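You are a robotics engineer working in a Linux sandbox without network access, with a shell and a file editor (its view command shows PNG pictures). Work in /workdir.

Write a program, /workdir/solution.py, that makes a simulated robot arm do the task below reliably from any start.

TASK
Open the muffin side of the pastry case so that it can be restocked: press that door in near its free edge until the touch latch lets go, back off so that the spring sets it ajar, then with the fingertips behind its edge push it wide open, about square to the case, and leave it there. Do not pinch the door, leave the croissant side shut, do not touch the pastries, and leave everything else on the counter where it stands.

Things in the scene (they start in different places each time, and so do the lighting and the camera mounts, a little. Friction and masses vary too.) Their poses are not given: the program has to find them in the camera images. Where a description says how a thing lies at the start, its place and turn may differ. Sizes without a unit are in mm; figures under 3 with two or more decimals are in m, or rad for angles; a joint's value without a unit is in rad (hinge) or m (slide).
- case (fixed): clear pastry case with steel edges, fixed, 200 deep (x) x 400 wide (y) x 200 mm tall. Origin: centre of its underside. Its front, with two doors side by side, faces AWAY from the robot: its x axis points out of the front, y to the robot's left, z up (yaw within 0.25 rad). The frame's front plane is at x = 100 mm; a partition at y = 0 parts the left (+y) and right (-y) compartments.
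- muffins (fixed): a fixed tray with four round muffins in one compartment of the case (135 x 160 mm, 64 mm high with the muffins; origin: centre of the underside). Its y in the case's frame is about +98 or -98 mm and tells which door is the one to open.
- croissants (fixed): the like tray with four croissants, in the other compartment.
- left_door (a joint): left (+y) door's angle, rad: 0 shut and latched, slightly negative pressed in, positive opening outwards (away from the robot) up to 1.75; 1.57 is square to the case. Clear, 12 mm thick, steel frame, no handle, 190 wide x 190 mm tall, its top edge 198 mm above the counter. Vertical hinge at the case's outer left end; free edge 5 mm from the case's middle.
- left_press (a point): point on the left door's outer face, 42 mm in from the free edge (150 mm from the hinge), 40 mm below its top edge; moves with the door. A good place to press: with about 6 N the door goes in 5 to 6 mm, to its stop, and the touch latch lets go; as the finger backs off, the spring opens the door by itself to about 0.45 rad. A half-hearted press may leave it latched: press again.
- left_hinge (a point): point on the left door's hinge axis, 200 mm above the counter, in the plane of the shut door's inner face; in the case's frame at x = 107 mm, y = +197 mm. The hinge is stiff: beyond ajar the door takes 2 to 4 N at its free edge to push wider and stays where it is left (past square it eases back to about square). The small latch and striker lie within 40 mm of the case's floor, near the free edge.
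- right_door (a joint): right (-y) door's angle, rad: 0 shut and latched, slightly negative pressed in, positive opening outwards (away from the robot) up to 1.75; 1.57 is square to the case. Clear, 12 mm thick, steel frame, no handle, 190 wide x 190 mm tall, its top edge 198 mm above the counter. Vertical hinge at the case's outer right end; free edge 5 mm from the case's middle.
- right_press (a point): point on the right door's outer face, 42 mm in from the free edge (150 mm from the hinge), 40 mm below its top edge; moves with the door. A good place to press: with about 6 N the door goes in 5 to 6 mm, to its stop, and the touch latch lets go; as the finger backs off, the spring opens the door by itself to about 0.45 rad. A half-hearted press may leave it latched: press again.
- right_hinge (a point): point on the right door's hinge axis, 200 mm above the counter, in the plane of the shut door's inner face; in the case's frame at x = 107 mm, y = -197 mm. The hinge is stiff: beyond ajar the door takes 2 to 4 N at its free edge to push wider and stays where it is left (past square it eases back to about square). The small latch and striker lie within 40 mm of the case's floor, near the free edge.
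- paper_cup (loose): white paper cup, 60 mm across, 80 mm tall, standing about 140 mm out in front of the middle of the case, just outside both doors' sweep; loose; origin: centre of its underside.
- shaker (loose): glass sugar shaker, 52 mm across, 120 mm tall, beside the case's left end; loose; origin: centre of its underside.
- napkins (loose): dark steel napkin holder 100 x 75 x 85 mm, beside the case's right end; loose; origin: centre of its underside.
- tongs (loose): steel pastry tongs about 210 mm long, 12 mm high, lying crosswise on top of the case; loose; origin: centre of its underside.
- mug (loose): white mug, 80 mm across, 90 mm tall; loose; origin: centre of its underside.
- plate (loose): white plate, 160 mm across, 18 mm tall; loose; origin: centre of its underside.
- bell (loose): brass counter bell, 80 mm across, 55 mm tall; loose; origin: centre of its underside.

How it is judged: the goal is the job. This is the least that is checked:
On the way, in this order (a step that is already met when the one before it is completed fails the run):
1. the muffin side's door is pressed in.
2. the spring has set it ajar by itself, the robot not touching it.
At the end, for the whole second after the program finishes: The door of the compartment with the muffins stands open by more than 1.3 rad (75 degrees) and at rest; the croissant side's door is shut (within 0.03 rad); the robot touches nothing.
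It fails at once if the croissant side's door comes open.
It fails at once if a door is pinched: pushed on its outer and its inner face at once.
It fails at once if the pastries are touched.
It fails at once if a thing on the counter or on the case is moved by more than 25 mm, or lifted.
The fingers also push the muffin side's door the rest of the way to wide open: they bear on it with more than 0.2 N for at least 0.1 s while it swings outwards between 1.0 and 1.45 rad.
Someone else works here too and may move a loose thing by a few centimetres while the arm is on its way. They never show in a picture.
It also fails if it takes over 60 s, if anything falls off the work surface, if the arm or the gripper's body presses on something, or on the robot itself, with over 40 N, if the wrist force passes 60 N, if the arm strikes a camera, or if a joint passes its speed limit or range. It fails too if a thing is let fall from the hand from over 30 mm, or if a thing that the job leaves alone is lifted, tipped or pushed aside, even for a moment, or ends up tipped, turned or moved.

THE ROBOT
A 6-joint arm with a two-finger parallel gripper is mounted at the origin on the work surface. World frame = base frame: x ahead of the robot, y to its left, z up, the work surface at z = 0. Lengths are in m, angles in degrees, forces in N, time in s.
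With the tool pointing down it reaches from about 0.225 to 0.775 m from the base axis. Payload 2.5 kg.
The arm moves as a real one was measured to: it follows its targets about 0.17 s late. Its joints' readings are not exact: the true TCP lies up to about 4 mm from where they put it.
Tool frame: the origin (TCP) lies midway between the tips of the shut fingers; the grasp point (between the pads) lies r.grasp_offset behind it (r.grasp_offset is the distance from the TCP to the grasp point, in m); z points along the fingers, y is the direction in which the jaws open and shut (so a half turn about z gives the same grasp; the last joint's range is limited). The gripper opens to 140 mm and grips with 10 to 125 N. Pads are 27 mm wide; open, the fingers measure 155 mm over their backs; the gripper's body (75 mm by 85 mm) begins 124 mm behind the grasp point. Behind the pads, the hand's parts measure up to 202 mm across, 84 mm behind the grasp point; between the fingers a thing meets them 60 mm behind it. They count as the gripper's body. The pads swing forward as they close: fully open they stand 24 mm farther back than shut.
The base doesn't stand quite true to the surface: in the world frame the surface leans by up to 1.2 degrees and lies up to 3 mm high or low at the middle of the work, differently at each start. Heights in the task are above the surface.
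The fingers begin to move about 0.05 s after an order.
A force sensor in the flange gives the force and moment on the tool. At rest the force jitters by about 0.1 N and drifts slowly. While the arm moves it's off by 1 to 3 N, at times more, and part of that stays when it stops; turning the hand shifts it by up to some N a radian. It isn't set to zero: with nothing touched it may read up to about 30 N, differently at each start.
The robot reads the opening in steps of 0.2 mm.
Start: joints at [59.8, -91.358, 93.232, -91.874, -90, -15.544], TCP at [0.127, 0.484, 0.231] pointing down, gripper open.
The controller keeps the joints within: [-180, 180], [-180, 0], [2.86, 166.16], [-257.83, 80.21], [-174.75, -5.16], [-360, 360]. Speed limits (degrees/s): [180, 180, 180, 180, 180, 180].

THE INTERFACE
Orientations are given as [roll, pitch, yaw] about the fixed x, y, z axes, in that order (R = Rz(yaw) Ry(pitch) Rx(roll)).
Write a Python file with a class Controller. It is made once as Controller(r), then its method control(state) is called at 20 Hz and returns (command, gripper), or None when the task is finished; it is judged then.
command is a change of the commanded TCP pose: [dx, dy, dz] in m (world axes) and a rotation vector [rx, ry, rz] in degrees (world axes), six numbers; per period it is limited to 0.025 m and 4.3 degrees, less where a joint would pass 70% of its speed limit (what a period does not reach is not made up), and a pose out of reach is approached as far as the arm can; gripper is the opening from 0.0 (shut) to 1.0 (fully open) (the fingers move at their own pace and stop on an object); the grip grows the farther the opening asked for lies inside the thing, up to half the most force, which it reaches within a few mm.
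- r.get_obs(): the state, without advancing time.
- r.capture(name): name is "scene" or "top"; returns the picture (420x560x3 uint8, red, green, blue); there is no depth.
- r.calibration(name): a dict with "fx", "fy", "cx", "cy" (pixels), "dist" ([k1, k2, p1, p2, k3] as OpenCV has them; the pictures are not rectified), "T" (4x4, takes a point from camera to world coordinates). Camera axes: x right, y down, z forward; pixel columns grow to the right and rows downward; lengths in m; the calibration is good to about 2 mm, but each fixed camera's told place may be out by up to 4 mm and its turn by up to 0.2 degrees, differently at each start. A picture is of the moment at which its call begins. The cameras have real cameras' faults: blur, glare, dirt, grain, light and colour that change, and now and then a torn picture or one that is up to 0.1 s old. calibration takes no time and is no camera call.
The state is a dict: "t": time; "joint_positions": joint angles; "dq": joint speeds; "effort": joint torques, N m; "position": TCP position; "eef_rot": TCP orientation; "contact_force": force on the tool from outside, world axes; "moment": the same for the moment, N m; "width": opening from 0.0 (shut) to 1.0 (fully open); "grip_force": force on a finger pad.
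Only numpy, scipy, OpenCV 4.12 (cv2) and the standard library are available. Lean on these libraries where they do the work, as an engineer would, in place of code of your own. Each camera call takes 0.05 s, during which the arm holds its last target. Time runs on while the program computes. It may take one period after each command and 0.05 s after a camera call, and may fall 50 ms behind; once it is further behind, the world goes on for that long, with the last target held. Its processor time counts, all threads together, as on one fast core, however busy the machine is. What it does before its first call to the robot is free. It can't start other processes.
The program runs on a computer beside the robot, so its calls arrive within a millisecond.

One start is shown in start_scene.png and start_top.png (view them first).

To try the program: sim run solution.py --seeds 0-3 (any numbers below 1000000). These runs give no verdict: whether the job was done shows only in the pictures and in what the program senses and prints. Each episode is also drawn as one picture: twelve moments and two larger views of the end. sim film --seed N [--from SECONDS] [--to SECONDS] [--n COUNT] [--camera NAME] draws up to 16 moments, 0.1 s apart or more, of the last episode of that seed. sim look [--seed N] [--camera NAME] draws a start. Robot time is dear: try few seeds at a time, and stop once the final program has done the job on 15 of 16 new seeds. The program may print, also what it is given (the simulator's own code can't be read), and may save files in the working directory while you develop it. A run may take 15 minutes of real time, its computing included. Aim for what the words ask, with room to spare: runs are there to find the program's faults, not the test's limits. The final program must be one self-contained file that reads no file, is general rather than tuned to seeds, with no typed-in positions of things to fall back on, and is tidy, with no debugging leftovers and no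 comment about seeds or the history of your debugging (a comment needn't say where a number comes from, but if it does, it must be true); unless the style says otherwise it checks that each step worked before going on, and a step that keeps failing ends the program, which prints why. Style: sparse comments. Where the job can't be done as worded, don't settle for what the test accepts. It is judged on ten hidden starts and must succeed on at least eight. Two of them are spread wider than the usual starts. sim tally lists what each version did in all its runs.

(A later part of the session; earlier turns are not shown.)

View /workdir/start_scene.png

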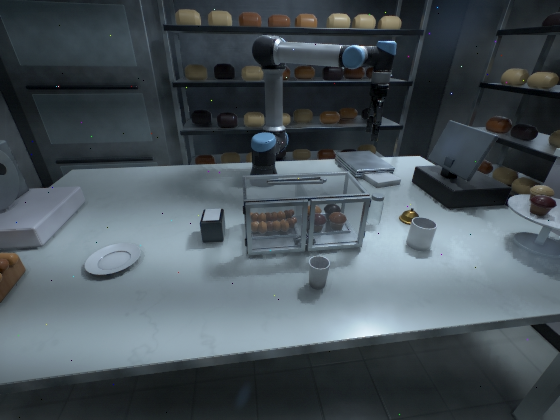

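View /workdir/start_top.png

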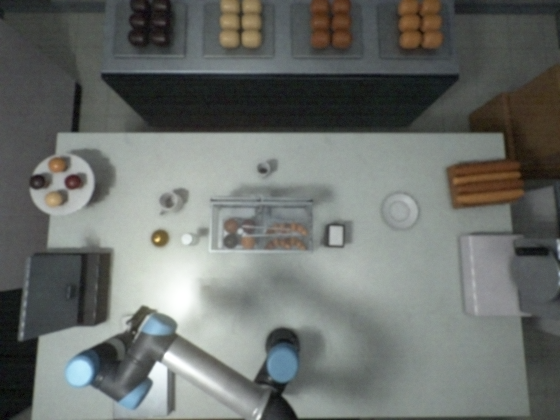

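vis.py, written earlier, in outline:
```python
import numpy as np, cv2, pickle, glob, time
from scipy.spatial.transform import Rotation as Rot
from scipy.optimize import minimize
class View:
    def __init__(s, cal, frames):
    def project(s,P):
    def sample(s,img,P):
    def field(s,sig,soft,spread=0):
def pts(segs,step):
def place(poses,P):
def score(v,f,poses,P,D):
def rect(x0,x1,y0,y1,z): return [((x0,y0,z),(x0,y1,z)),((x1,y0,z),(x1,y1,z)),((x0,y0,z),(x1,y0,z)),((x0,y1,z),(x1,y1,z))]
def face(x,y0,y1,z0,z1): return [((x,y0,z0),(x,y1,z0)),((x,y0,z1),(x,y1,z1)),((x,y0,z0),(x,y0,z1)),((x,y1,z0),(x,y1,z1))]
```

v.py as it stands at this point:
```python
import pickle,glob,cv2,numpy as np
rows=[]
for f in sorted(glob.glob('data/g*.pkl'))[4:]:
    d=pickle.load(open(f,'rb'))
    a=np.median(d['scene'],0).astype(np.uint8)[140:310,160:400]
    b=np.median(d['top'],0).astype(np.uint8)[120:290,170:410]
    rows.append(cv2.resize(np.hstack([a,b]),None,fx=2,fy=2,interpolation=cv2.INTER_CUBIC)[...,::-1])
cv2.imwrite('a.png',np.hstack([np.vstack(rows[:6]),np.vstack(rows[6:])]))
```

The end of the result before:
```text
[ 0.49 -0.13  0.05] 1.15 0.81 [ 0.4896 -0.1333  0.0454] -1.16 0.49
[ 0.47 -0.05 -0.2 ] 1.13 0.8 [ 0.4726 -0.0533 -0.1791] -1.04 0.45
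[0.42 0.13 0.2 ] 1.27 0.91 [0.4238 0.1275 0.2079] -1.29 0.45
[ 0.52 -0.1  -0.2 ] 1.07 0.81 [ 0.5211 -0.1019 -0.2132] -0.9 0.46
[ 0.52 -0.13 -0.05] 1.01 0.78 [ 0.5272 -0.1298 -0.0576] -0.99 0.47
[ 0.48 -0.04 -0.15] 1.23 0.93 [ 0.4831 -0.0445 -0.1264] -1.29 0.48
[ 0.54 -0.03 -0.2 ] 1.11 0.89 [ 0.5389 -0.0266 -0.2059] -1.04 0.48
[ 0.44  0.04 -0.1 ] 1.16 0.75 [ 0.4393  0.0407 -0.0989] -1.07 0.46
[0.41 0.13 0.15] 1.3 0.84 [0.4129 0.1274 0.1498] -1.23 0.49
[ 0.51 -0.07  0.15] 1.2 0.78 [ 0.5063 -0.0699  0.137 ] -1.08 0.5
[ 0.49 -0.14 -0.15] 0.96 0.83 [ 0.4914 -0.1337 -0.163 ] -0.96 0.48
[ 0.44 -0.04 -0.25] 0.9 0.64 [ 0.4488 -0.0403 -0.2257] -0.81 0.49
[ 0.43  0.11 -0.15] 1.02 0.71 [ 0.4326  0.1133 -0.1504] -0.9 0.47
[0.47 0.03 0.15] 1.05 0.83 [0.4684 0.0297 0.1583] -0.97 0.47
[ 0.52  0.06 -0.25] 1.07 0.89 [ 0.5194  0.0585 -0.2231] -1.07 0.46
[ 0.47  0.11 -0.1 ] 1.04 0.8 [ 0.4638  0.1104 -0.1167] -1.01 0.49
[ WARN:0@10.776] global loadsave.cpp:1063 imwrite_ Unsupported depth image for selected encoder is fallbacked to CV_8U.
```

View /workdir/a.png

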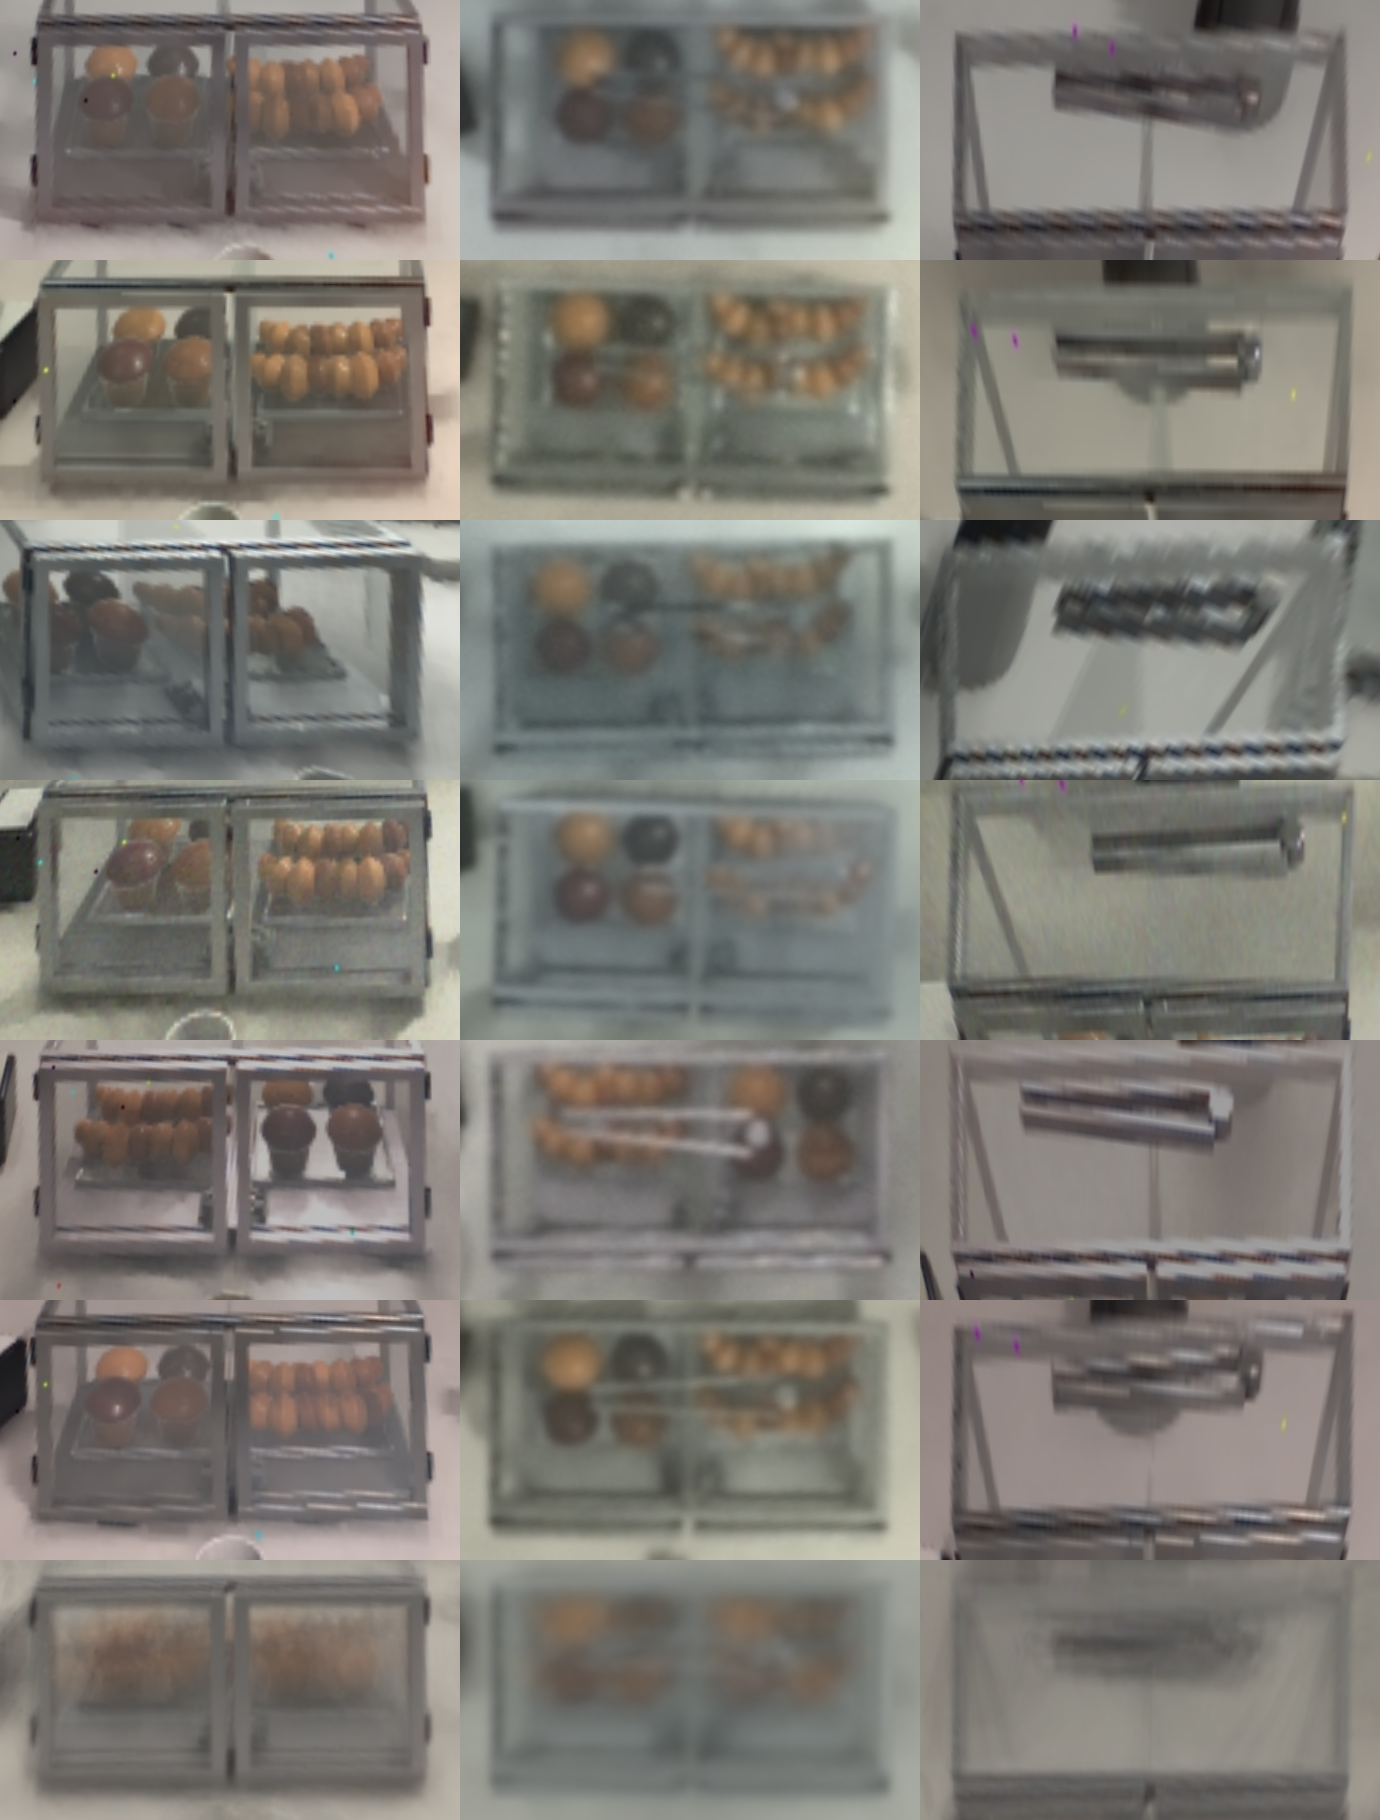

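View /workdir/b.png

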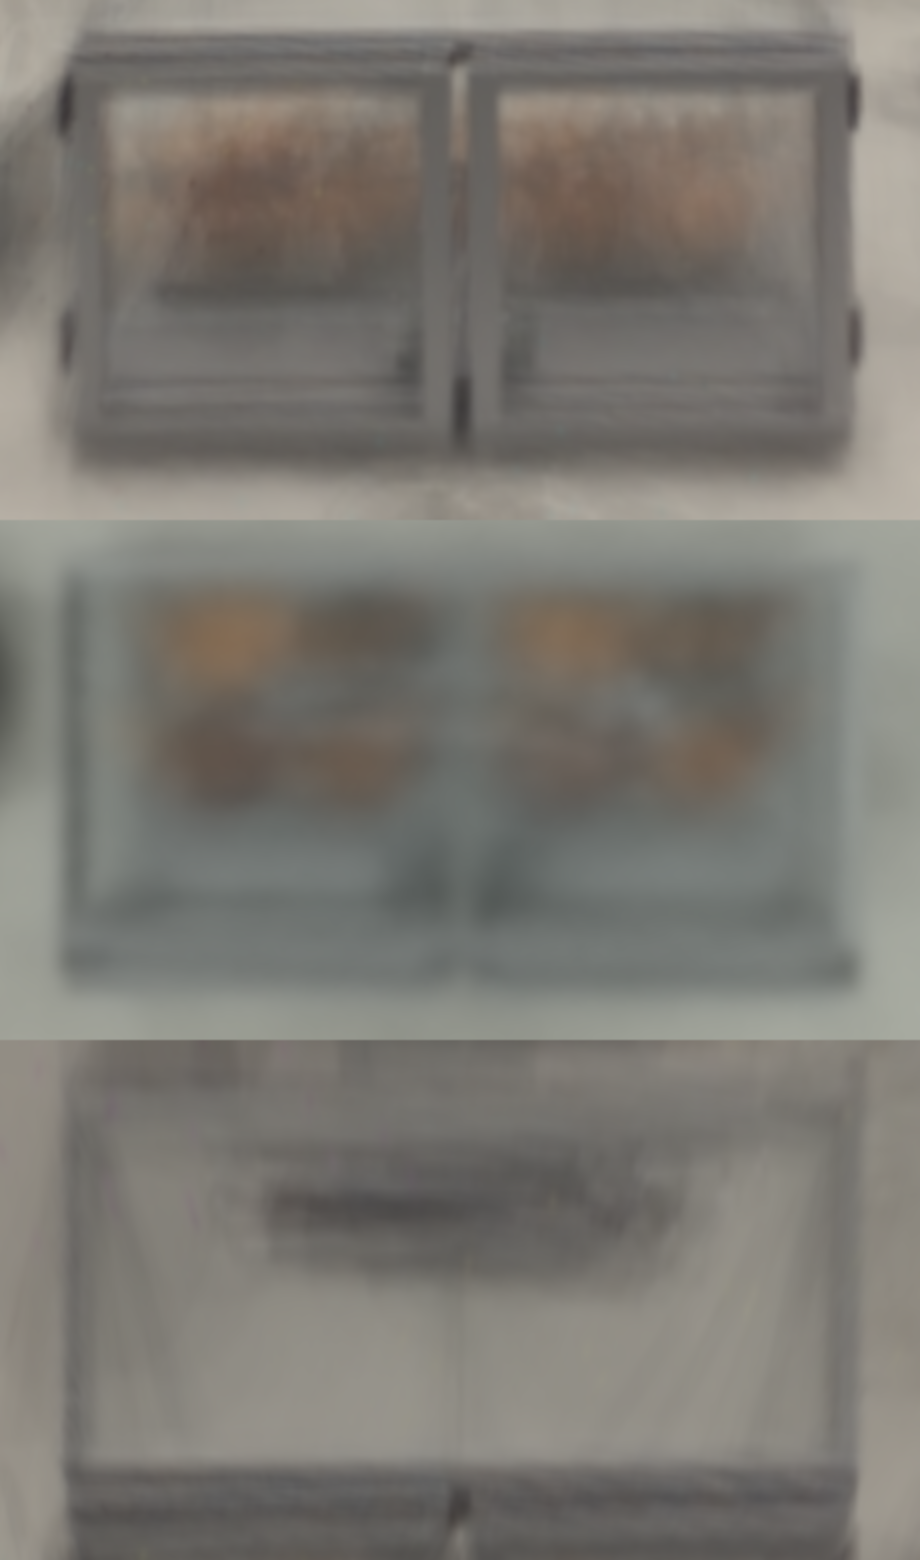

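```bash
cd /workdir; cat > vis2.py <<'E'
from vis import *
poses=np.load('poses.npy')
SC2=rect(-.1,.1,-.2,.2,.2)[:1]+rect(-.1,.1,-.2,.2,.2)[2:]+face(.119,.005,.195,.008,.198)+face(.119,-.195,-.005,.008,.198)+face(.119,.02,.18,.023,.183)+face(.119,-.18,-.02,.023,.183)+[((.09,-.19,.2),(.09,.19,.2))]
out=[];o2=[];res=[]
for (sc,tp),p in zip(load(),poses):
    ms=[(sc,sc.field(.6,.04,.5),*pts(SC2,.008)),(tp,tp.field(1,.04),*pts(TOP,.008))]
    def fit(ms,p,w=(1,1),zz=1):
        best=None
        for dx in(-.008,0,.008):
            q=np.r_[p,0]+[dx,0,0,0]
            r=minimize(lambda q:-sum(k*score(v,f,q,P,D) for k,(v,f,P,D) in zip(w,ms))[0]+zz*(q[3]/.05)**2,q,method='Nelder-Mead',options=dict(initial_simplex=q+np.vstack([np.zeros(4),np.diag([.004,.004,.02,.004])]),xatol=2e-4,fatol=1e-4))
            if best is None or r.fun<best.fun:best=r
        return best
    r=fit(ms,p,(1,.7));a=fit(ms,p,(1,0),100);b=fit(ms,p,(0,1),100)
    print((r.x*1000).round(),round(r.fun,2),((r.x[:3]-p)*1000).round(),'sc',((a.x-r.x)*1000).round(),round(a.fun,2),'top',((b.x-r.x)*1000).round(),round(b.fun,2));res.append(r.x)
    def rc(v,P): 
        k=v.sample(v.rgb,place(r.x,P.reshape(-1,3)).reshape(P.shape));return k/k.mean()*120
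    Y,Z=np.meshgrid(np.arange(-.23,.23,.001),np.arange(.23,-.03,-.001)[:260]);a=rc(sc,np.stack([0*Y+.119,Y,Z],-1))
    Y,X=np.meshgrid(np.arange(-.23,.23,.001),np.arange(-.12,.14,.001)[:260]);P=np.stack([X,Y,0*Y+.2],-1)
    out.append(np.vstack([a,rc(tp,P),rc(sc,P)]))
    P[...,2]=.05;o2.append(np.hstack([rc(tp,P),rc(sc,P)])[:200])
np.save('poses2.npy',res)
cv2.imwrite('a.png',np.hstack([np.vstack(o2[:8]),np.vstack(o2[8:])])[...,::-1].clip(0,255).astype(np.uint8))
cv2.imwrite('b.png',cv2.resize(np.mean(out,0),None,fx=2,fy=2)[...,::-1].astype(np.uint8))
E
python3 vis2.py
```

View /workdir/a.png

View /workdir/b.png

```text
[ 489. -133.   43.   -4.] -0.94 [-1. -0. -2.] sc [-1.  0.  5.  4.] -0.56 top [-0. -1. -5.  4.] -0.54
[ 470.  -52. -190.   -3.] -0.92 [ -3.   2. -11.] sc [ 3.  2. -7.  2.] -0.59 top [ 5. -7. 27.  3.] -0.53
[424. 128. 201.  -3.] -1.0 [-0.  1. -6.] sc [14. -9. 33.  3.] -0.59 top [ 1.  2. 12.  3.] -0.63
[ 515.  -99. -243.    4.] -0.81 [ -6.   3. -30.] sc [-7. -1. 12. -4.] -0.57 top [ 2.  2. -7. -4.] -0.39
[ 528. -129.  -54.    1.] -0.83 [0. 0. 3.] sc [-10.   0.   8.  -1.] -0.6 top [ 1.  0. -6. -1.] -0.37
[ 483.  -44. -124.    1.] -1.0 [-0.  0.  2.] sc [-4.  1.  6. -1.] -0.59 top [ 0. -3. -1. -1.] -0.62
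[ 539.  -26. -207.    3.] -0.86 [-0.  0. -1.] sc [ -1.   3. -28.  -3.] -0.6 top [ 0. -2.  6. -3.] -0.39
[439.  40. -90.   0.] -0.9 [-0. -0.  8.] sc [-2. -0.  6. -0.] -0.63 top [ 6. -1. 10. -0.] -0.42
[411. 128. 144.  -4.] -1.04 [-2.  1. -5.] sc [ 7. -1. -3.  4.] -0.61 top [-0. -1. -0.  4.] -0.6
[507. -70. 134.   2.] -0.85 [ 0. -0. -3.] sc [-5. -0.  6. -2.] -0.61 top [14. -4. 61. -2.] -0.39
[ 492. -133. -157.    2.] -0.81 [0. 1. 6.] sc [ -9.   3. -20.  -2.] -0.62 top [  0.  -3. -10.  -2.] -0.35
[ 447.  -40. -226.   -2.] -0.71 [-2.  0.  0.] sc [ 1. -0. -3.  2.] -0.53 top [2. 1. 0. 2.] -0.24
[ 425.  115. -156.   -6.] -0.8 [-7.  2. -5.] sc [ 7. -4.  7.  6.] -0.48 top [  0.   2. -11.   6.] -0.46
[467.  29. 168.  -4.] -0.82 [-2. -1. 10.] sc [13. -4. 20.  4.] -0.55 top [-2.  0.  7.  4.] -0.42
[ 518.   59. -213.   -3.] -0.93 [-2.  0. 10.] sc [ 4. -2.  6.  3.] -0.57 top [ 1.  0. -5.  3.] -0.49
[ 464.  110. -114.   -0.] -0.88 [ 0. -1.  3.] sc [ 0. -1.  1.  0.] -0.62 top [1. 1. 7. 0.] -0.38
```

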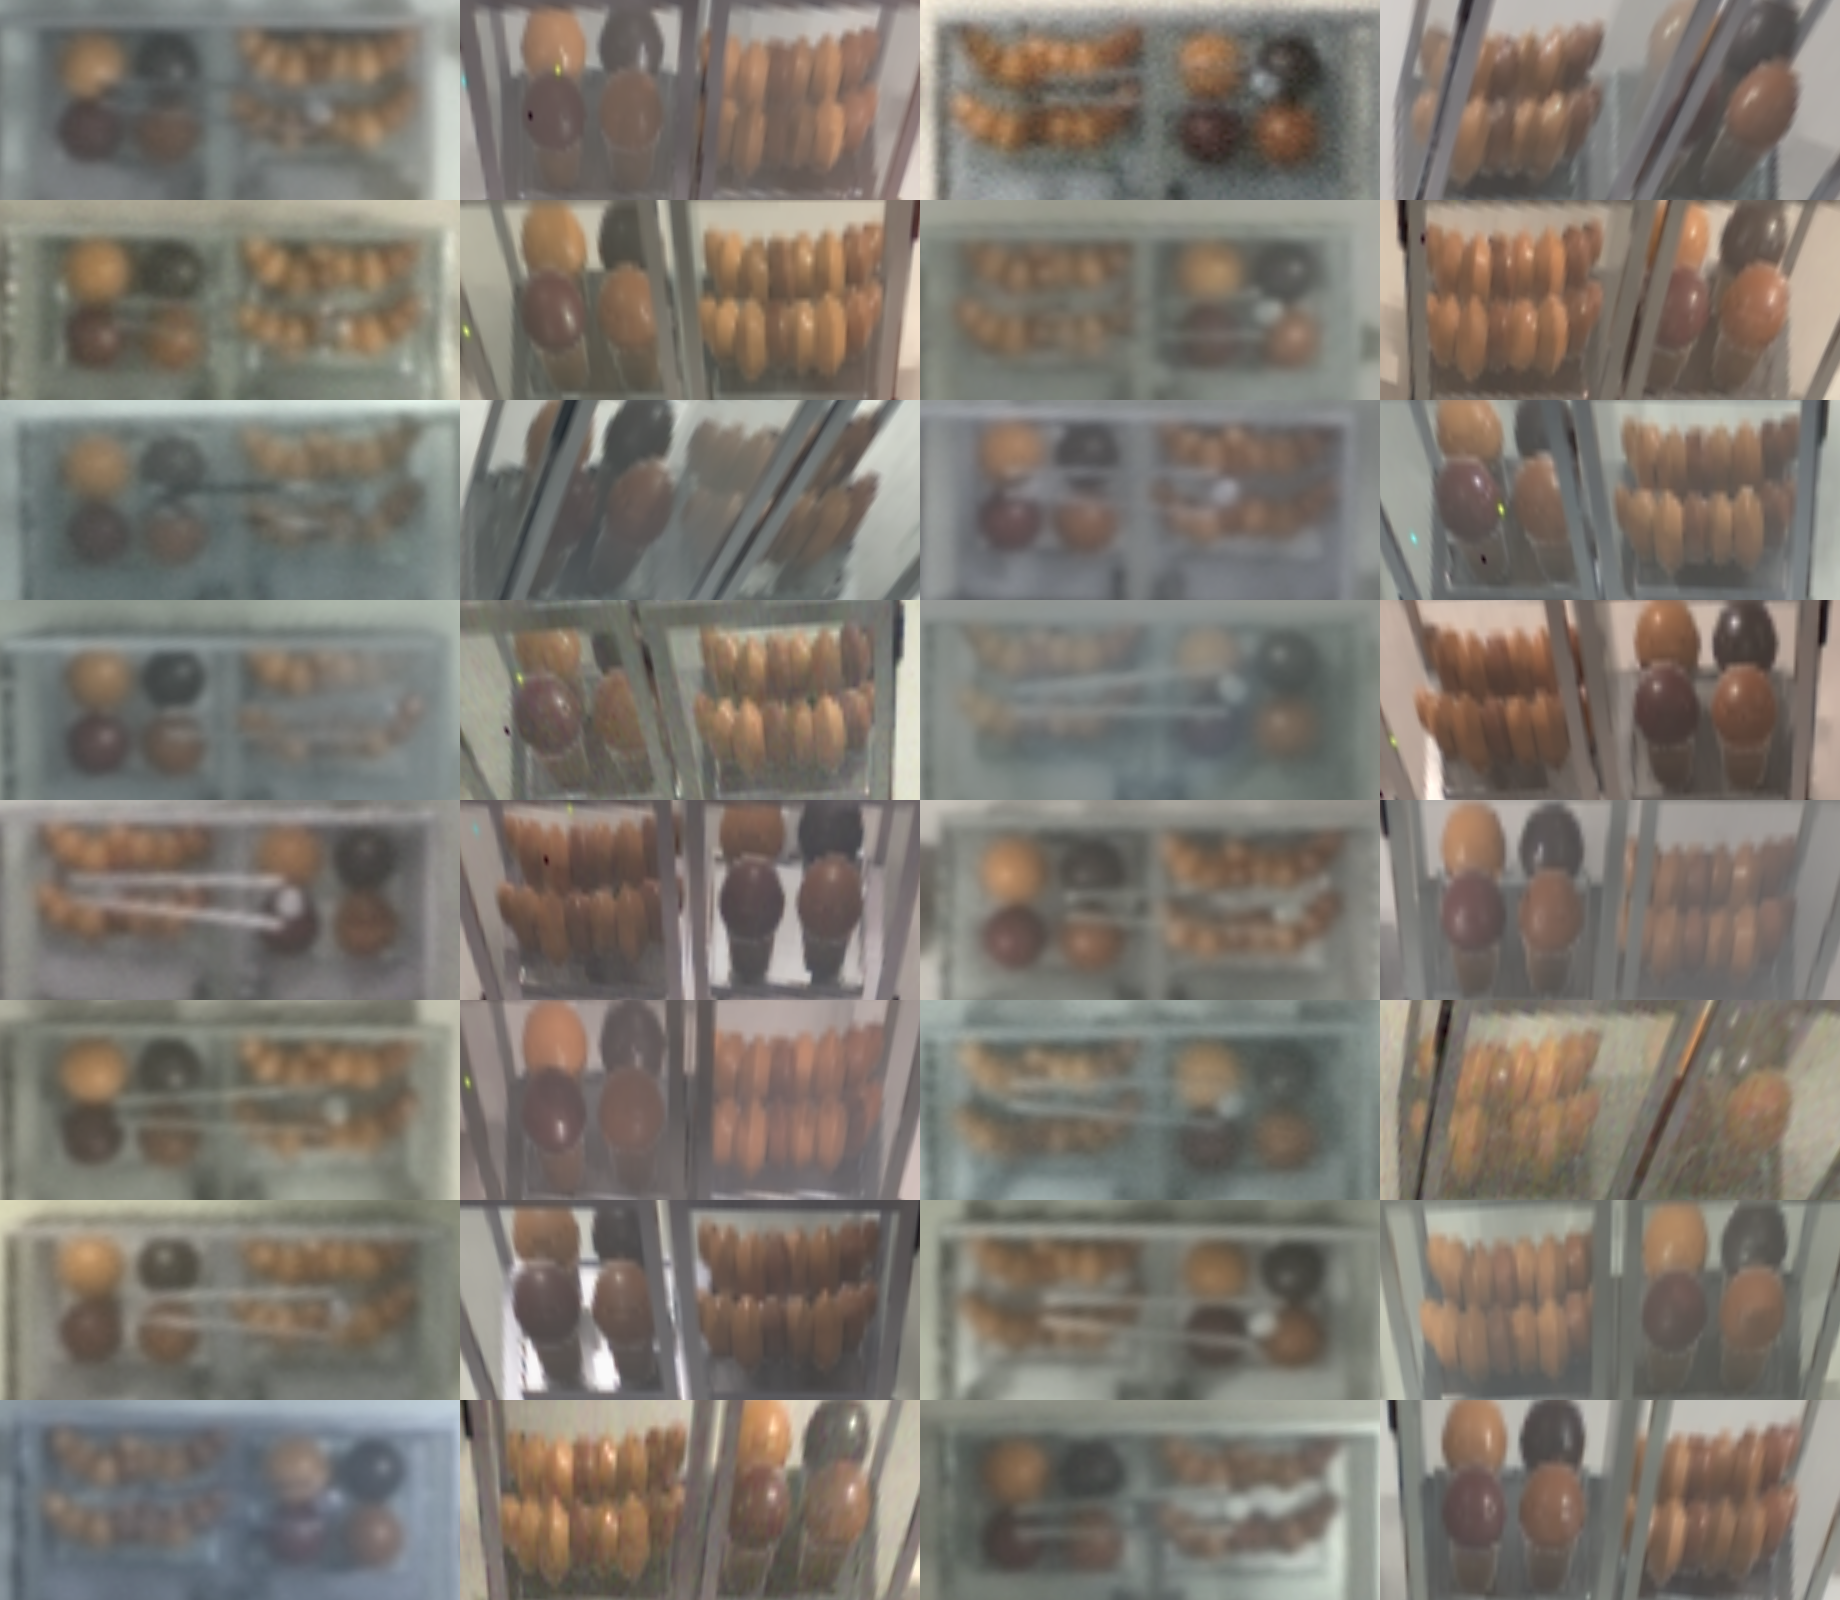

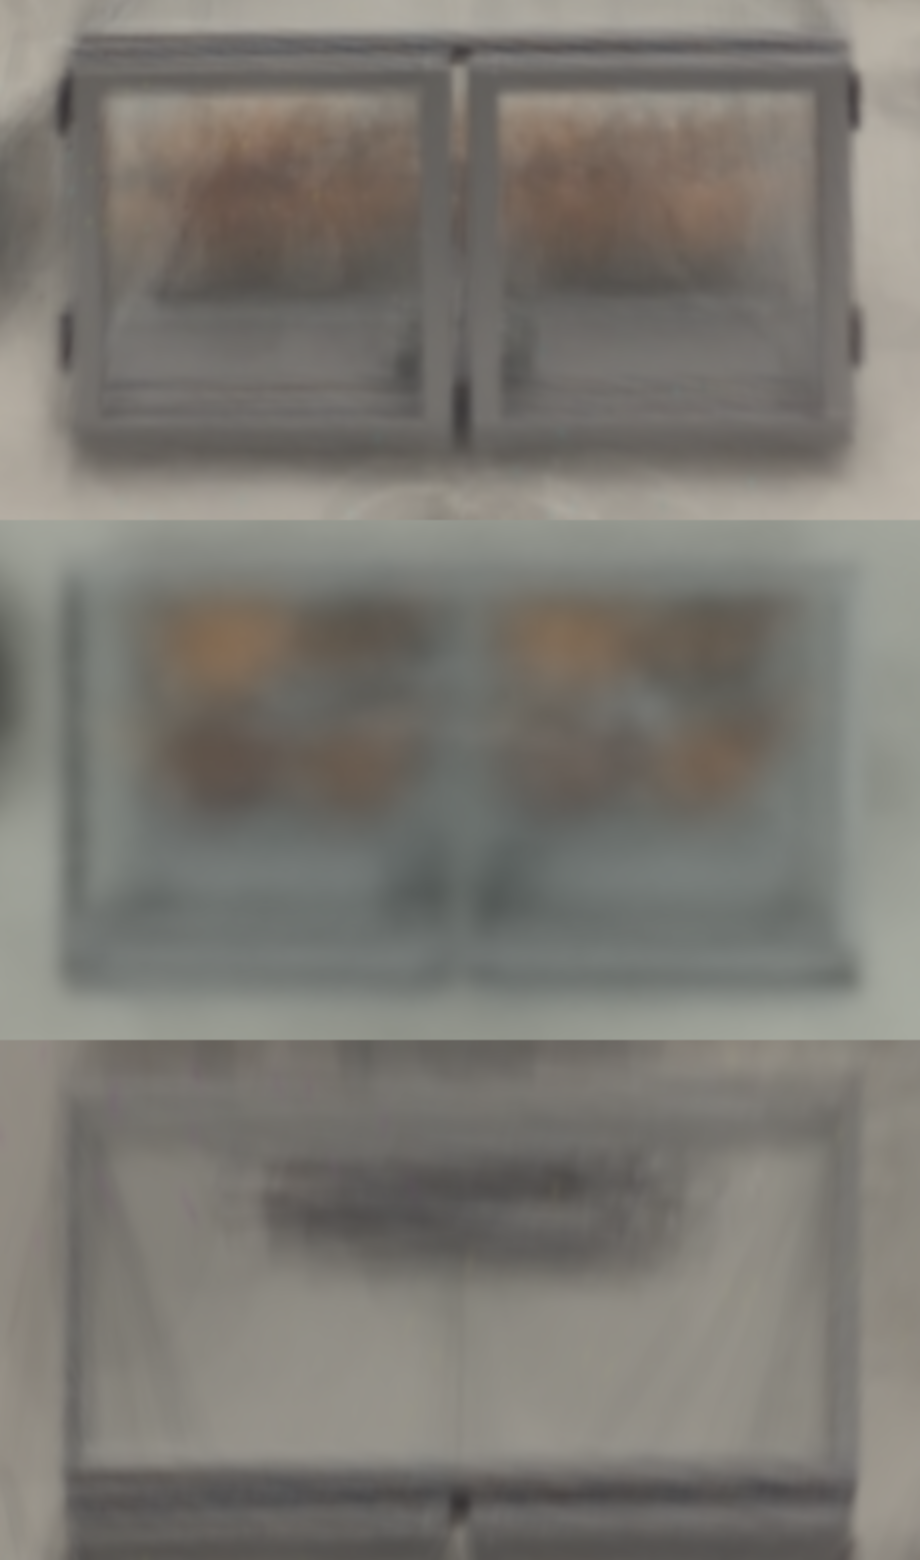

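```bash
cd /workdir; cat > solution.py <<'E'
"""Opens the muffin side of the pastry case: press the latch, let it spring ajar, push it wide."""
from collections import namedtuple

import cv2
import numpy as np
from scipy.optimize import minimize
from scipy.spatial.transform import Rotation

DT = 0.05

# The case, in its own frame (m). A side is +1 for the left door and -1 for the right.
CASE_X, CASE_Y, CASE_TOP = 0.100, 0.200, 0.200
HINGE_X, HINGE_Y = 0.107, 0.197
DOOR_REACH, DOOR_THICK, DOOR_BOTTOM, DOOR_TOP, DOOR_FRAME = 0.192, 0.012, 0.008, 0.198, 0.015
TRAY_X, TRAY_Y = -0.018, 0.098
MUFFIN_DX, MUFFIN_DY, MUFFIN_Z, MUFFIN_RADIUS = 0.032, 0.038, 0.050, 0.030
CUP_RADIUS, CUP_HEIGHT = 0.030, 0.080

PAD_HALF = 0.0135
PRESS_RADIUS, PRESS_Z, PRESS_FORCE = 0.150, 0.160, 11.0
PUSH_RADIUS, PUSH_Z = 0.165, 0.168
HOVER_Z, TRAVEL_Z = 0.240, 0.290
STANDOFF = 0.022
TIP_LEAD = np.radians(5)
REACH_LEAN = np.radians(25)
AJAR, WIDE, SQUARE = 0.30, 1.42, np.pi / 2
BUMP_FORCE = 18.0
TRIES = 3

Pose = namedtuple("Pose", "p rot")


class Failure(Exception):
    pass


def to_world(cases, points):
    """Points of the case's frame in the world, for each case pose [x, y, yaw, z]."""
    x, y, yaw, z = np.atleast_2d(cases).T[:, :, None]
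    px, py, pz = np.atleast_2d(points).T
    c, s = np.cos(yaw), np.sin(yaw)
    return np.stack([x + c * px - s * py, y + s * px + c * py, z + pz], -1)


def door_axes(side, angle):
    """Unit vectors from the hinge to the free edge, and out of the outer face."""
    c, s = np.cos(angle), np.sin(angle)
    return np.array([s, -side * c, 0.0]), np.array([c, side * s, 0.0])


def door_point(side, angle, radius, out, z):
    along, normal = door_axes(side, angle)
    return np.array([HINGE_X, side * HINGE_Y, z]) + radius * along + out * normal


def edge_points(corners, step, closed=True):
    """Rows of [point, tangent] along a polyline."""
    corners = np.array(corners, float)
    ends = np.roll(corners, -1, 0) if closed else corners[1:]
    rows = []
    for a, b in zip(corners, ends):
        length = np.linalg.norm(b - a)
        n = max(1, round(length / step))
        rows += [np.r_[a + (b - a) * (i + 0.5) / n, (b - a) / length] for i in range(n)]
    return np.array(rows)


def circle_points(centre, radius, n=24):
    a = np.arange(n) * 2 * np.pi / n
    c, s, zero = np.cos(a), np.sin(a), np.zeros(n)
    return np.c_[centre + radius * np.c_[c, s, zero], -s, c, zero]


def door_frame(side, angle, step, inset=0.0, out=DOOR_THICK):
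    r0, r1 = DOOR_REACH - 0.190 + inset, DOOR_REACH - inset
    z0, z1 = DOOR_BOTTOM + inset, DOOR_TOP - inset
    corners = [(r0, z0), (r1, z0), (r1, z1), (r0, z1)]
    return edge_points([door_point(side, angle, r, out, z) for r, z in corners], step)


def lid_outline(front, step, closed=True):
    corners = [(front, -CASE_Y), (-CASE_X, -CASE_Y), (-CASE_X, CASE_Y), (front, CASE_Y)]
    return edge_points([(x, y, CASE_TOP) for x, y in corners], step, closed)


class View:
    """The median of a few pictures from one camera."""

    def __init__(self, calibration, frames, blur):
        self.cal = calibration
        self.from_world = np.linalg.inv(calibration["T"])
        self.rgb = np.median(frames, 0).astype(np.float32)
        grey = cv2.GaussianBlur(np.log(self.rgb.mean(2) + 8), (0, 0), blur)
        self.gx, self.gy = cv2.Sobel(grey, -1, 1, 0) / 8, cv2.Sobel(grey, -1, 0, 1) / 8
        self.edges = self.edge_field(0.04, 0.5)

    def edge_field(self, contrast, spread):
        """Doubled-angle gradient directions: steel may be lighter or darker than what is behind it."""
        gx, gy = self.gx, self.gy
        field = np.dstack([gx * gx - gy * gy, 2 * gx * gy]) / (gx * gx + gy * gy + contrast ** 2)[..., None]
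        return cv2.GaussianBlur(field, (0, 0), spread)

    def project(self, points):
        cal = self.cal
        p = points @ self.from_world[:3, :3].T + self.from_world[:3, 3]
        x, y = p[..., 0] / p[..., 2], p[..., 1] / p[..., 2]
        r2 = x * x + y * y
        k = 1 + r2 * (cal["dist"][0] + r2 * cal["dist"][1])
        return np.stack([cal["fx"] * k * x + cal["cx"], cal["fy"] * k * y + cal["cy"]], -1).astype(np.float32)

    def sample(self, image, points):
        return cv2.remap(image, self.project(points), None, cv2.INTER_LINEAR)

    def support(self, cases, model, field=None):
        """How well each point of an edge model lies on a like-directed edge, for each case pose."""
        points = to_world(cases, model[:, :3])
        d = self.project(to_world(cases, model[:, :3] + 0.005 * model[:, 3:])) - self.project(points)
        u, v = d[..., 0], d[..., 1]
        f = self.sample(self.edges if field is None else field, points)
        return -(f[..., 0] * (u * u - v * v) + f[..., 1] * 2 * u * v) / (u * u + v * v + 1e-9)


def grid(*axes):
    return np.stack(np.meshgrid(*axes), -1).reshape(-1, len(axes))


def find_case(scene, top):
    """The case's pose [x, y, yaw, z] and the quality of the fit."""
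    front = HINGE_X + DOOR_THICK

    def outer_edges(step):
        return np.vstack([lid_outline(CASE_X, step, False), door_frame(1, 0, step), door_frame(-1, 0, step)])

    coarse = [(scene, outer_edges(0.04), scene.edge_field(0.03, 1.5)),
              (top, lid_outline(front, 0.03), top.edge_field(0.015, 1.0))]
    poses = grid(np.arange(0.25, 0.70, 0.01), np.arange(-0.30, 0.30, 0.01), np.arange(-0.45, 0.46, 0.05), [0.0])
    scores = np.concatenate([sum(view.support(part, model, field).mean(1) for view, model, field in coarse)
                             for part in np.array_split(poses, 100)])

    step = 0.008
    lid_rail = edge_points([(0.09, -0.19, CASE_TOP), (0.09, 0.19, CASE_TOP)], step, False)
    frames = np.vstack([outer_edges(step), lid_rail] + [door_frame(s, 0, step, DOOR_FRAME) for s in (1, -1)])
    lid = lid_outline(front, step)

    def cost(q):
        return (q[3] / 0.05) ** 2 - scene.support(q, frames).mean() - 0.7 * top.support(q, lid).mean()

    simplex = np.vstack([np.zeros(4), np.diag([0.004, 0.004, 0.02, 0.004])])
    fits = [minimize(cost, q, method="Nelder-Mead",
                     options=dict(initial_simplex=q + simplex, xatol=2e-4, fatol=1e-4))
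            for q in poses[np.argsort(-scores)[:6]]]
    best = min(fits, key=lambda fit: fit.fun)
    return best.x, -best.fun


def muffin_evidence(views, case, side):
    """How round the tray's four pastries are, and how much they differ in colour."""
    centres = grid([TRAY_X - MUFFIN_DX, TRAY_X + MUFFIN_DX],
                   [side * TRAY_Y - MUFFIN_DY, side * TRAY_Y + MUFFIN_DY], [MUFFIN_Z])
    rims = np.vstack([circle_points(c, MUFFIN_RADIUS) for c in centres])
    shifts = np.arange(-0.006, 0.007, 0.002)
    top = views[1]
    roundness = top.support(case + grid(shifts, shifts, [0], [0]), rims, top.edge_field(0.02, 0.5)).mean(1).max()
    variety = []
    for view in views:
        tops = [np.vstack([circle_points(c, r)[:, :3] for r in (0.008, 0.016)]) for c in centres]
        colours = np.log([np.median(view.sample(view.rgb, to_world(case, t))[0], 0) + 8 for t in tops])
        variety.append(np.std(colours[:, 0] - colours[:, 2]) + np.std(colours[:, 0]))
    return np.array([roundness, *variety])


def find_muffin_side(views, case):
    """Between -1 (surely right) and +1 (surely left)."""
    left, right = (np.maximum(muffin_evidence(views, case, side), 0.01) for side in (1, -1))
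    print(((left - right) / (left + right)).round(2))
    return np.mean((left - right) / (left + right))


def door_angle(views, case, side):
    """The angle at which the door's frame fits the pictures best, and the quality of the fit."""
    scene, top = views
    angles = np.arange(-0.04, 1.80, 0.02)
    scores = []
    for angle in angles:
        frame = np.vstack([door_frame(side, angle, 0.008), door_frame(side, angle, 0.008, DOOR_FRAME)])
        rail = np.vstack([edge_points([door_point(side, angle, r, out, DOOR_TOP) for r in (0.03, DOOR_REACH)],
                                      0.008, False) for out in (0, DOOR_THICK)])
        scores.append(scene.support(case, frame).mean() + 0.5 * top.support(case, rail).mean())
    best = np.argmax(scores)
    return angles[best], scores[best]


def find_cup(views, case):
    """The cup's place in the case's frame, from its rim, and the quality of the fit."""
    places = grid(np.arange(0.15, 0.33, 0.002), np.arange(-0.10, 0.10, 0.002), [0.0])
    world = to_world(case, places)[0]
    poses = np.c_[world[:, :2], np.zeros(len(world)), world[:, 2]]
    rim = circle_points(np.array([0, 0, CUP_HEIGHT]), CUP_RADIUS)
    scores = sum(view.support(poses, rim).mean(1) for view in views)
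    return places[scores.argmax(), :2], scores.max()


class Controller:
    def __init__(self, r):
        self.r = r
        self.state = None
        self.target = None
        self.case = None
        self.side = None
        self.job = self.run()

    def control(self, state):
        self.state = state
        try:
            return next(self.job), 0.0
        except StopIteration:
            return None
        except Failure as failure:
            print(f"Stopped: {failure}")
            return None

    # Motion

    def measured(self):
        return Pose(np.array(self.state["position"]), Rotation.from_euler("xyz", self.state["eef_rot"], degrees=True))

    def force(self):
        return np.array(self.state["contact_force"])

    def step_to(self, pose):
        command = np.r_[pose.p - self.target.p, (pose.rot * self.target.rot.inv()).as_rotvec(degrees=True)]
        self.target = pose
        return command

    def hold(self, seconds):
        for _ in range(round(seconds / DT)):
            yield np.zeros(6)

    def resting_force(self):
        readings = []
        for command in self.hold(0.25):
            readings.append(self.force())
            yield command
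        return np.mean(readings, 0)

    def follow(self, path, seconds, limit=BUMP_FORCE):
        """Run smoothly along path(0..1); on a bump, back up a little and fail."""
        zero, passed = self.force(), [self.target]
        n = int(np.ceil(seconds / DT))
        for i in range(1, n + 1):
            if np.linalg.norm(self.force() - zero) > limit:
                for pose in passed[:-12:-1]:
                    yield self.step_to(pose)
                yield from self.hold(0.4)
                raise Failure("the hand ran into something")
            passed.append(path((1 - np.cos(np.pi * i / n)) / 2))
            yield self.step_to(passed[-1])

    def glide(self, goal, speed=0.15, limit=BUMP_FORCE):
        start = self.target
        turn = (goal.rot * start.rot.inv()).as_rotvec()
        seconds = max(0.3, np.linalg.norm(goal.p - start.p) / speed, np.linalg.norm(turn) / 0.7)
        yield from self.follow(
            lambda s: Pose(start.p + s * (goal.p - start.p), Rotation.from_rotvec(s * turn) * start.rot),
            seconds, limit)

    def move(self, goal, speed=0.15):
        """Glide to a pose in free space and check that the hand got there."""
        for _ in range(TRIES):
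            yield from self.glide(goal, speed)
            yield from self.hold(0.4)
            here = self.measured()
            if np.linalg.norm(here.p - goal.p) < 0.003 and (here.rot * goal.rot.inv()).magnitude() < 0.03:
                return
            self.target = here
        raise Failure(f"the hand can't reach {goal.p.round(3)}")

    def hand(self, point, angle=0.0, lead=0.0, lean=0.0):
        """The shut hand at a point of the case's frame, edge-on to the door at this angle.

        The fingertips lead the wrist by `lead` out of the door's outer face and by `lean` towards its free edge.
        """
        heading = self.case[2] + self.side * angle
        rot = Rotation.from_euler("ZXY", [heading, np.pi - self.side * lean, lead])
        return Pose(to_world(self.case, point)[0, 0], rot)

    def lookout(self):
        """Above the case, clear of both cameras' view of the doors."""
        return self.hand([-0.02, 0.0, TRAVEL_Z])

    # The job

    def look(self):
        views = []
        for name, blur in (("scene", 0.6), ("top", 1.0)):
            views.append(View(self.r.calibration(name), [self.r.capture(name) for _ in range(5)], blur))
        import pickle; pickle.dump((views, self.case, self.side), open('/workdir/data/l_%.4f_%05.1f.pkl' % (views[0].cal['T'][0, 3], self.state['t']), 'wb')) #DBG
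        return views

    def survey(self):
        for _ in range(TRIES):
            views = self.look()
            case, quality = find_case(*views)
            vote = find_muffin_side(views, case)
            yield from self.hold(0.2)
            if quality > 0.5 and abs(vote) > 0.1:
                self.case, self.side = case, int(np.sign(vote))
                print(f"Case at {case.round(3)}, muffins on the {'left' if vote > 0 else 'right'}")
                return
        raise Failure("can't make out the case and its muffins")

    def inspect(self):
        """Look from the lookout; returns the muffin door's angle and the pictures."""
        yield from self.move(self.lookout())
        for _ in range(TRIES):
            views = self.look()
            angle, quality = door_angle(views, self.case, self.side)
            print('door', self.state['t'], angle, quality, door_angle(views, self.case, -self.side), find_cup(views, self.case)) #DBG
            yield from self.hold(0.2)
            if quality > 0.25:
                print(f"Door at {angle:.2f} rad")
                return angle, views
        raise Failure("can't make out the door")

    def press(self, force):
        """Press the door to its stop, then get out of its way."""
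        def at(gap, z, lead):
            return self.hand(door_point(self.side, 0, PRESS_RADIUS, DOOR_THICK + PAD_HALF + gap, z), lead=lead)

        yield from self.move(at(STANDOFF, HOVER_Z, 2 * TIP_LEAD))
        yield from self.move(at(STANDOFF, PRESS_Z, -TIP_LEAD), 0.08)
        zero = yield from self.resting_force()
        outward = np.array([np.cos(self.case[2]), np.sin(self.case[2]), 0])
        gap, felt = STANDOFF, 0.0
        while felt < force and gap > -0.025:
            gap -= DT * (0.010 if felt < 3 else 0.004)
            yield self.step_to(at(gap, PRESS_Z, -TIP_LEAD))
            felt = (self.force() - zero) @ outward
            self.log('P', gap, (self.measured().p - at(0, PRESS_Z, 0).p) @ outward, felt) #DBG
        for c in self.hold(0.25):
            yield c
            self.log('H', gap, (self.measured().p - at(0, PRESS_Z, 0).p) @ outward, (self.force() - zero) @ outward) #DBG
        for c in self.glide(at(0.055, HOVER_Z, 3 * TIP_LEAD), 0.2, 40):
            yield c
            self.log('B', self.measured().p[2], (self.measured().p - at(0, PRESS_Z, 0).p) @ outward, (self.force() - zero) @ outward) #DBG
        if felt < force:
            raise Failure("felt no door to press")

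    def log(self, tag, *v): #DBG
        open('/workdir/data/log_%.4f.txt' % self.r.calibration('scene')['T'][0, 3], 'a').write(tag + ' %.2f ' % self.state['t'] + ' '.join('%.4f' % x for x in v) + '\n') #DBG

    def push(self, start, goal):
        """Lower the fingertips behind the door, which stands at `start`, and swing it to `goal`."""
        def at(angle, z=PUSH_Z):
            lean = REACH_LEAN * np.clip((angle - AJAR) / (SQUARE - AJAR), 0, 1)
            return self.hand(door_point(self.side, angle, PUSH_RADIUS, -PAD_HALF, z), angle, TIP_LEAD, lean)

        behind = max(start / 2 + 0.05, start - 0.2)
        yield from self.move(at(behind, HOVER_Z))
        yield from self.move(at(behind), 0.05)
        zero = self.force() #DBG
        for c in self.follow(lambda s: at(behind + s * (goal - behind)), 1 + 3 * (goal - behind)):
            yield c
            self.log('S', *(self.measured().rot.inv().apply(self.force() - zero)), *self.measured().p) #DBG
        yield from self.hold(0.4)
        yield from self.glide(at(goal - 0.12), 0.05)
        yield from self.move(at(goal - 0.12, HOVER_Z), 0.1)

    def run(self):
        self.target = self.measured()
        yield from self.survey()
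        yield from self.glide(Pose(np.r_[self.target.p[:2], TRAVEL_Z], self.target.rot))
        yield from self.glide(self.lookout(), 0.25)

        for attempt in range(TRIES):
            yield from self.press(PRESS_FORCE + 3 * attempt)
            angle, views = yield from self.inspect()
            if angle > AJAR:
                break
        else:
            raise Failure("the latch won't let go")

        for _ in range(TRIES):
            yield from self.push(angle, SQUARE + 0.02)
            angle, views = yield from self.inspect()
            if angle > WIDE:
                print("Done")
                return
        raise Failure("the door won't stay wide open")
E
cat > t1.py <<'E'
import pickle,glob,time,numpy as np
from solution import *
for f in sorted(glob.glob('data/g*.pkl')):
    d=pickle.load(open(f,'rb'));t=time.time()
    v=[View(d[n+'_cal'],d[n],b) for n,b in(('scene',.6),('top',1.))]
    c,q=find_case(*v);s=find_muffin_side(v,c);t=time.time()-t
    cup,cq=find_cup(v,c)
    print('    ',(c*1000).round(),round(q,2),round(s,2),round(t,2),np.round([door_angle(v,c,k) for k in(1,-1)],2).ravel(),cup.round(3),round(cq,2),[round(np.hypot(cup[0]-.107,cup[1]-k*.197)-.03-.1924,3) for k in(1,-1)])
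c=Controller(None);c.case=np.zeros(4)
for c.side in(1,-1):
    print(c.hand([0,0,0],0,.1,0).rot.apply([0,0,1]),c.hand([0,0,0],1.57,.1,.4).rot.apply([0,0,1]))
E
python3 t1.py
```

```text
[-0.63 -0.14 -0.39]
     [ 488. -133.   42.   -3.] 0.93 -0.39 1.41 [ 0.    0.91 -0.02  0.84] [0.252 0.002] 0.96 [np.float64(0.021), np.float64(0.024)]
[-0.26 -0.36 -0.61]
     [ 470.  -51. -193.   -2.] 0.91 -0.41 1.15 [0.   0.87 0.   0.77] [ 0.264 -0.006] 1.0 [np.float64(0.034), np.float64(0.025)]
[-0.95  0.01 -0.39]
     [424. 128. 201.  -3.] 0.99 -0.44 1.15 [ 0.    0.76 -0.02  0.73] [0.266 0.004] 0.84 [np.float64(0.028), np.float64(0.034)]
[-0.77 -0.3  -0.4 ]
     [ 514.  -99. -241.    4.] 0.8 -0.49 1.17 [0.   0.55 0.   0.74] [0.25  0.002] 0.97 [np.float64(0.019), np.float64(0.023)]
[0.81 0.4  0.35]
     [ 528. -130.  -53.    1.] 0.82 0.52 1.27 [-0.04  0.65 -0.04  0.54] [0.264 0.006] 1.0 [np.float64(0.025), np.float64(0.034)]
[-0.51 -0.39 -0.64]
     [ 482.  -44. -126.    0.] 0.98 -0.51 1.22 [0.02 0.84 0.   0.82] [ 0.254 -0.004] 1.08 [np.float64(0.027), np.float64(0.02)]
[-0.75 -0.48 -0.55]
     [ 539.  -26. -208.    2.] 0.85 -0.59 1.11 [-0.02  0.69 -0.02  0.71] [0.264 0.006] 0.95 [np.float64(0.025), np.float64(0.034)]
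[0.82 0.27 0.69]
     [439.  40. -90.   1.] 0.9 0.59 1.32 [-0.02  0.68  0.    0.68] [0.266 0.002] 1.2 [np.float64(0.029), np.float64(0.032)]
[0.74 0.11 0.41]
     [411. 128. 144.  -4.] 1.03 0.42 1.1 [0.02 0.82 0.02 0.81] [0.252 0.006] 0.87 [np.float64(0.017), np.float64(0.027)]
[0.59 0.51 0.66]
     [507. -70. 136.   2.] 0.84 0.58 1.15 [-0.02  0.81 -0.02  0.73] [0.266 0.006] 1.04 [np.float64(0.026), np.float64(0.035)]
[-0.9  -0.49 -0.47]
     [ 492. -133. -157.    2.] 0.8 -0.62 1.07 [-0.04  0.73 -0.04  0.6 ] [ 0.256 -0.002] 0.92 [np.float64(0.026), np.float64(0.023)]
[0.59 0.54 0.41]
     [ 447.  -40. -226.   -2.] 0.71 0.51 1.06 [-0.04  0.66 -0.02  0.64] [ 0.246 -0.008] 0.93 [np.float64(0.025), np.float64(0.012)]
[-0.57 -0.52 -0.59]
     [ 426.  115. -154.   -6.] 0.79 -0.56 1.14 [0.02 0.74 0.02 0.83] [0.254 0.002] 1.0 [np.float64(0.022), np.float64(0.025)]
[0.19 0.17 0.44]
     [467.  29. 167.  -4.] 0.81 0.27 1.09 [0.   0.75 0.   0.82] [0.266 0.004] 0.89 [np.float64(0.028), np.float64(0.034)]
[0.34 0.59 0.5 ]
     [ 518.   59. -214.   -3.] 0.92 0.48 1.07 [-0.04  0.82  0.    0.77] [ 0.272 -0.01 ] 1.07 [np.float64(0.042), np.float64(0.027)]
[-0.47 -0.55 -0.64]
     [ 464.  110. -114.   -0.] 0.87 -0.55 1.08 [0.   0.92 0.   0.95] [0.26  0.002] 0.98 [np.float64(0.025), np.float64(0.029)]
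[ 9.98334166e-02 -1.21852867e-16 -9.95004165e-01] [ 0.38755225  0.09952483 -0.91645953]
[ 9.98334166e-02 -1.21852867e-16 -9.95004165e-01] [ 0.38755225 -0.09952483 -0.91645953]
```

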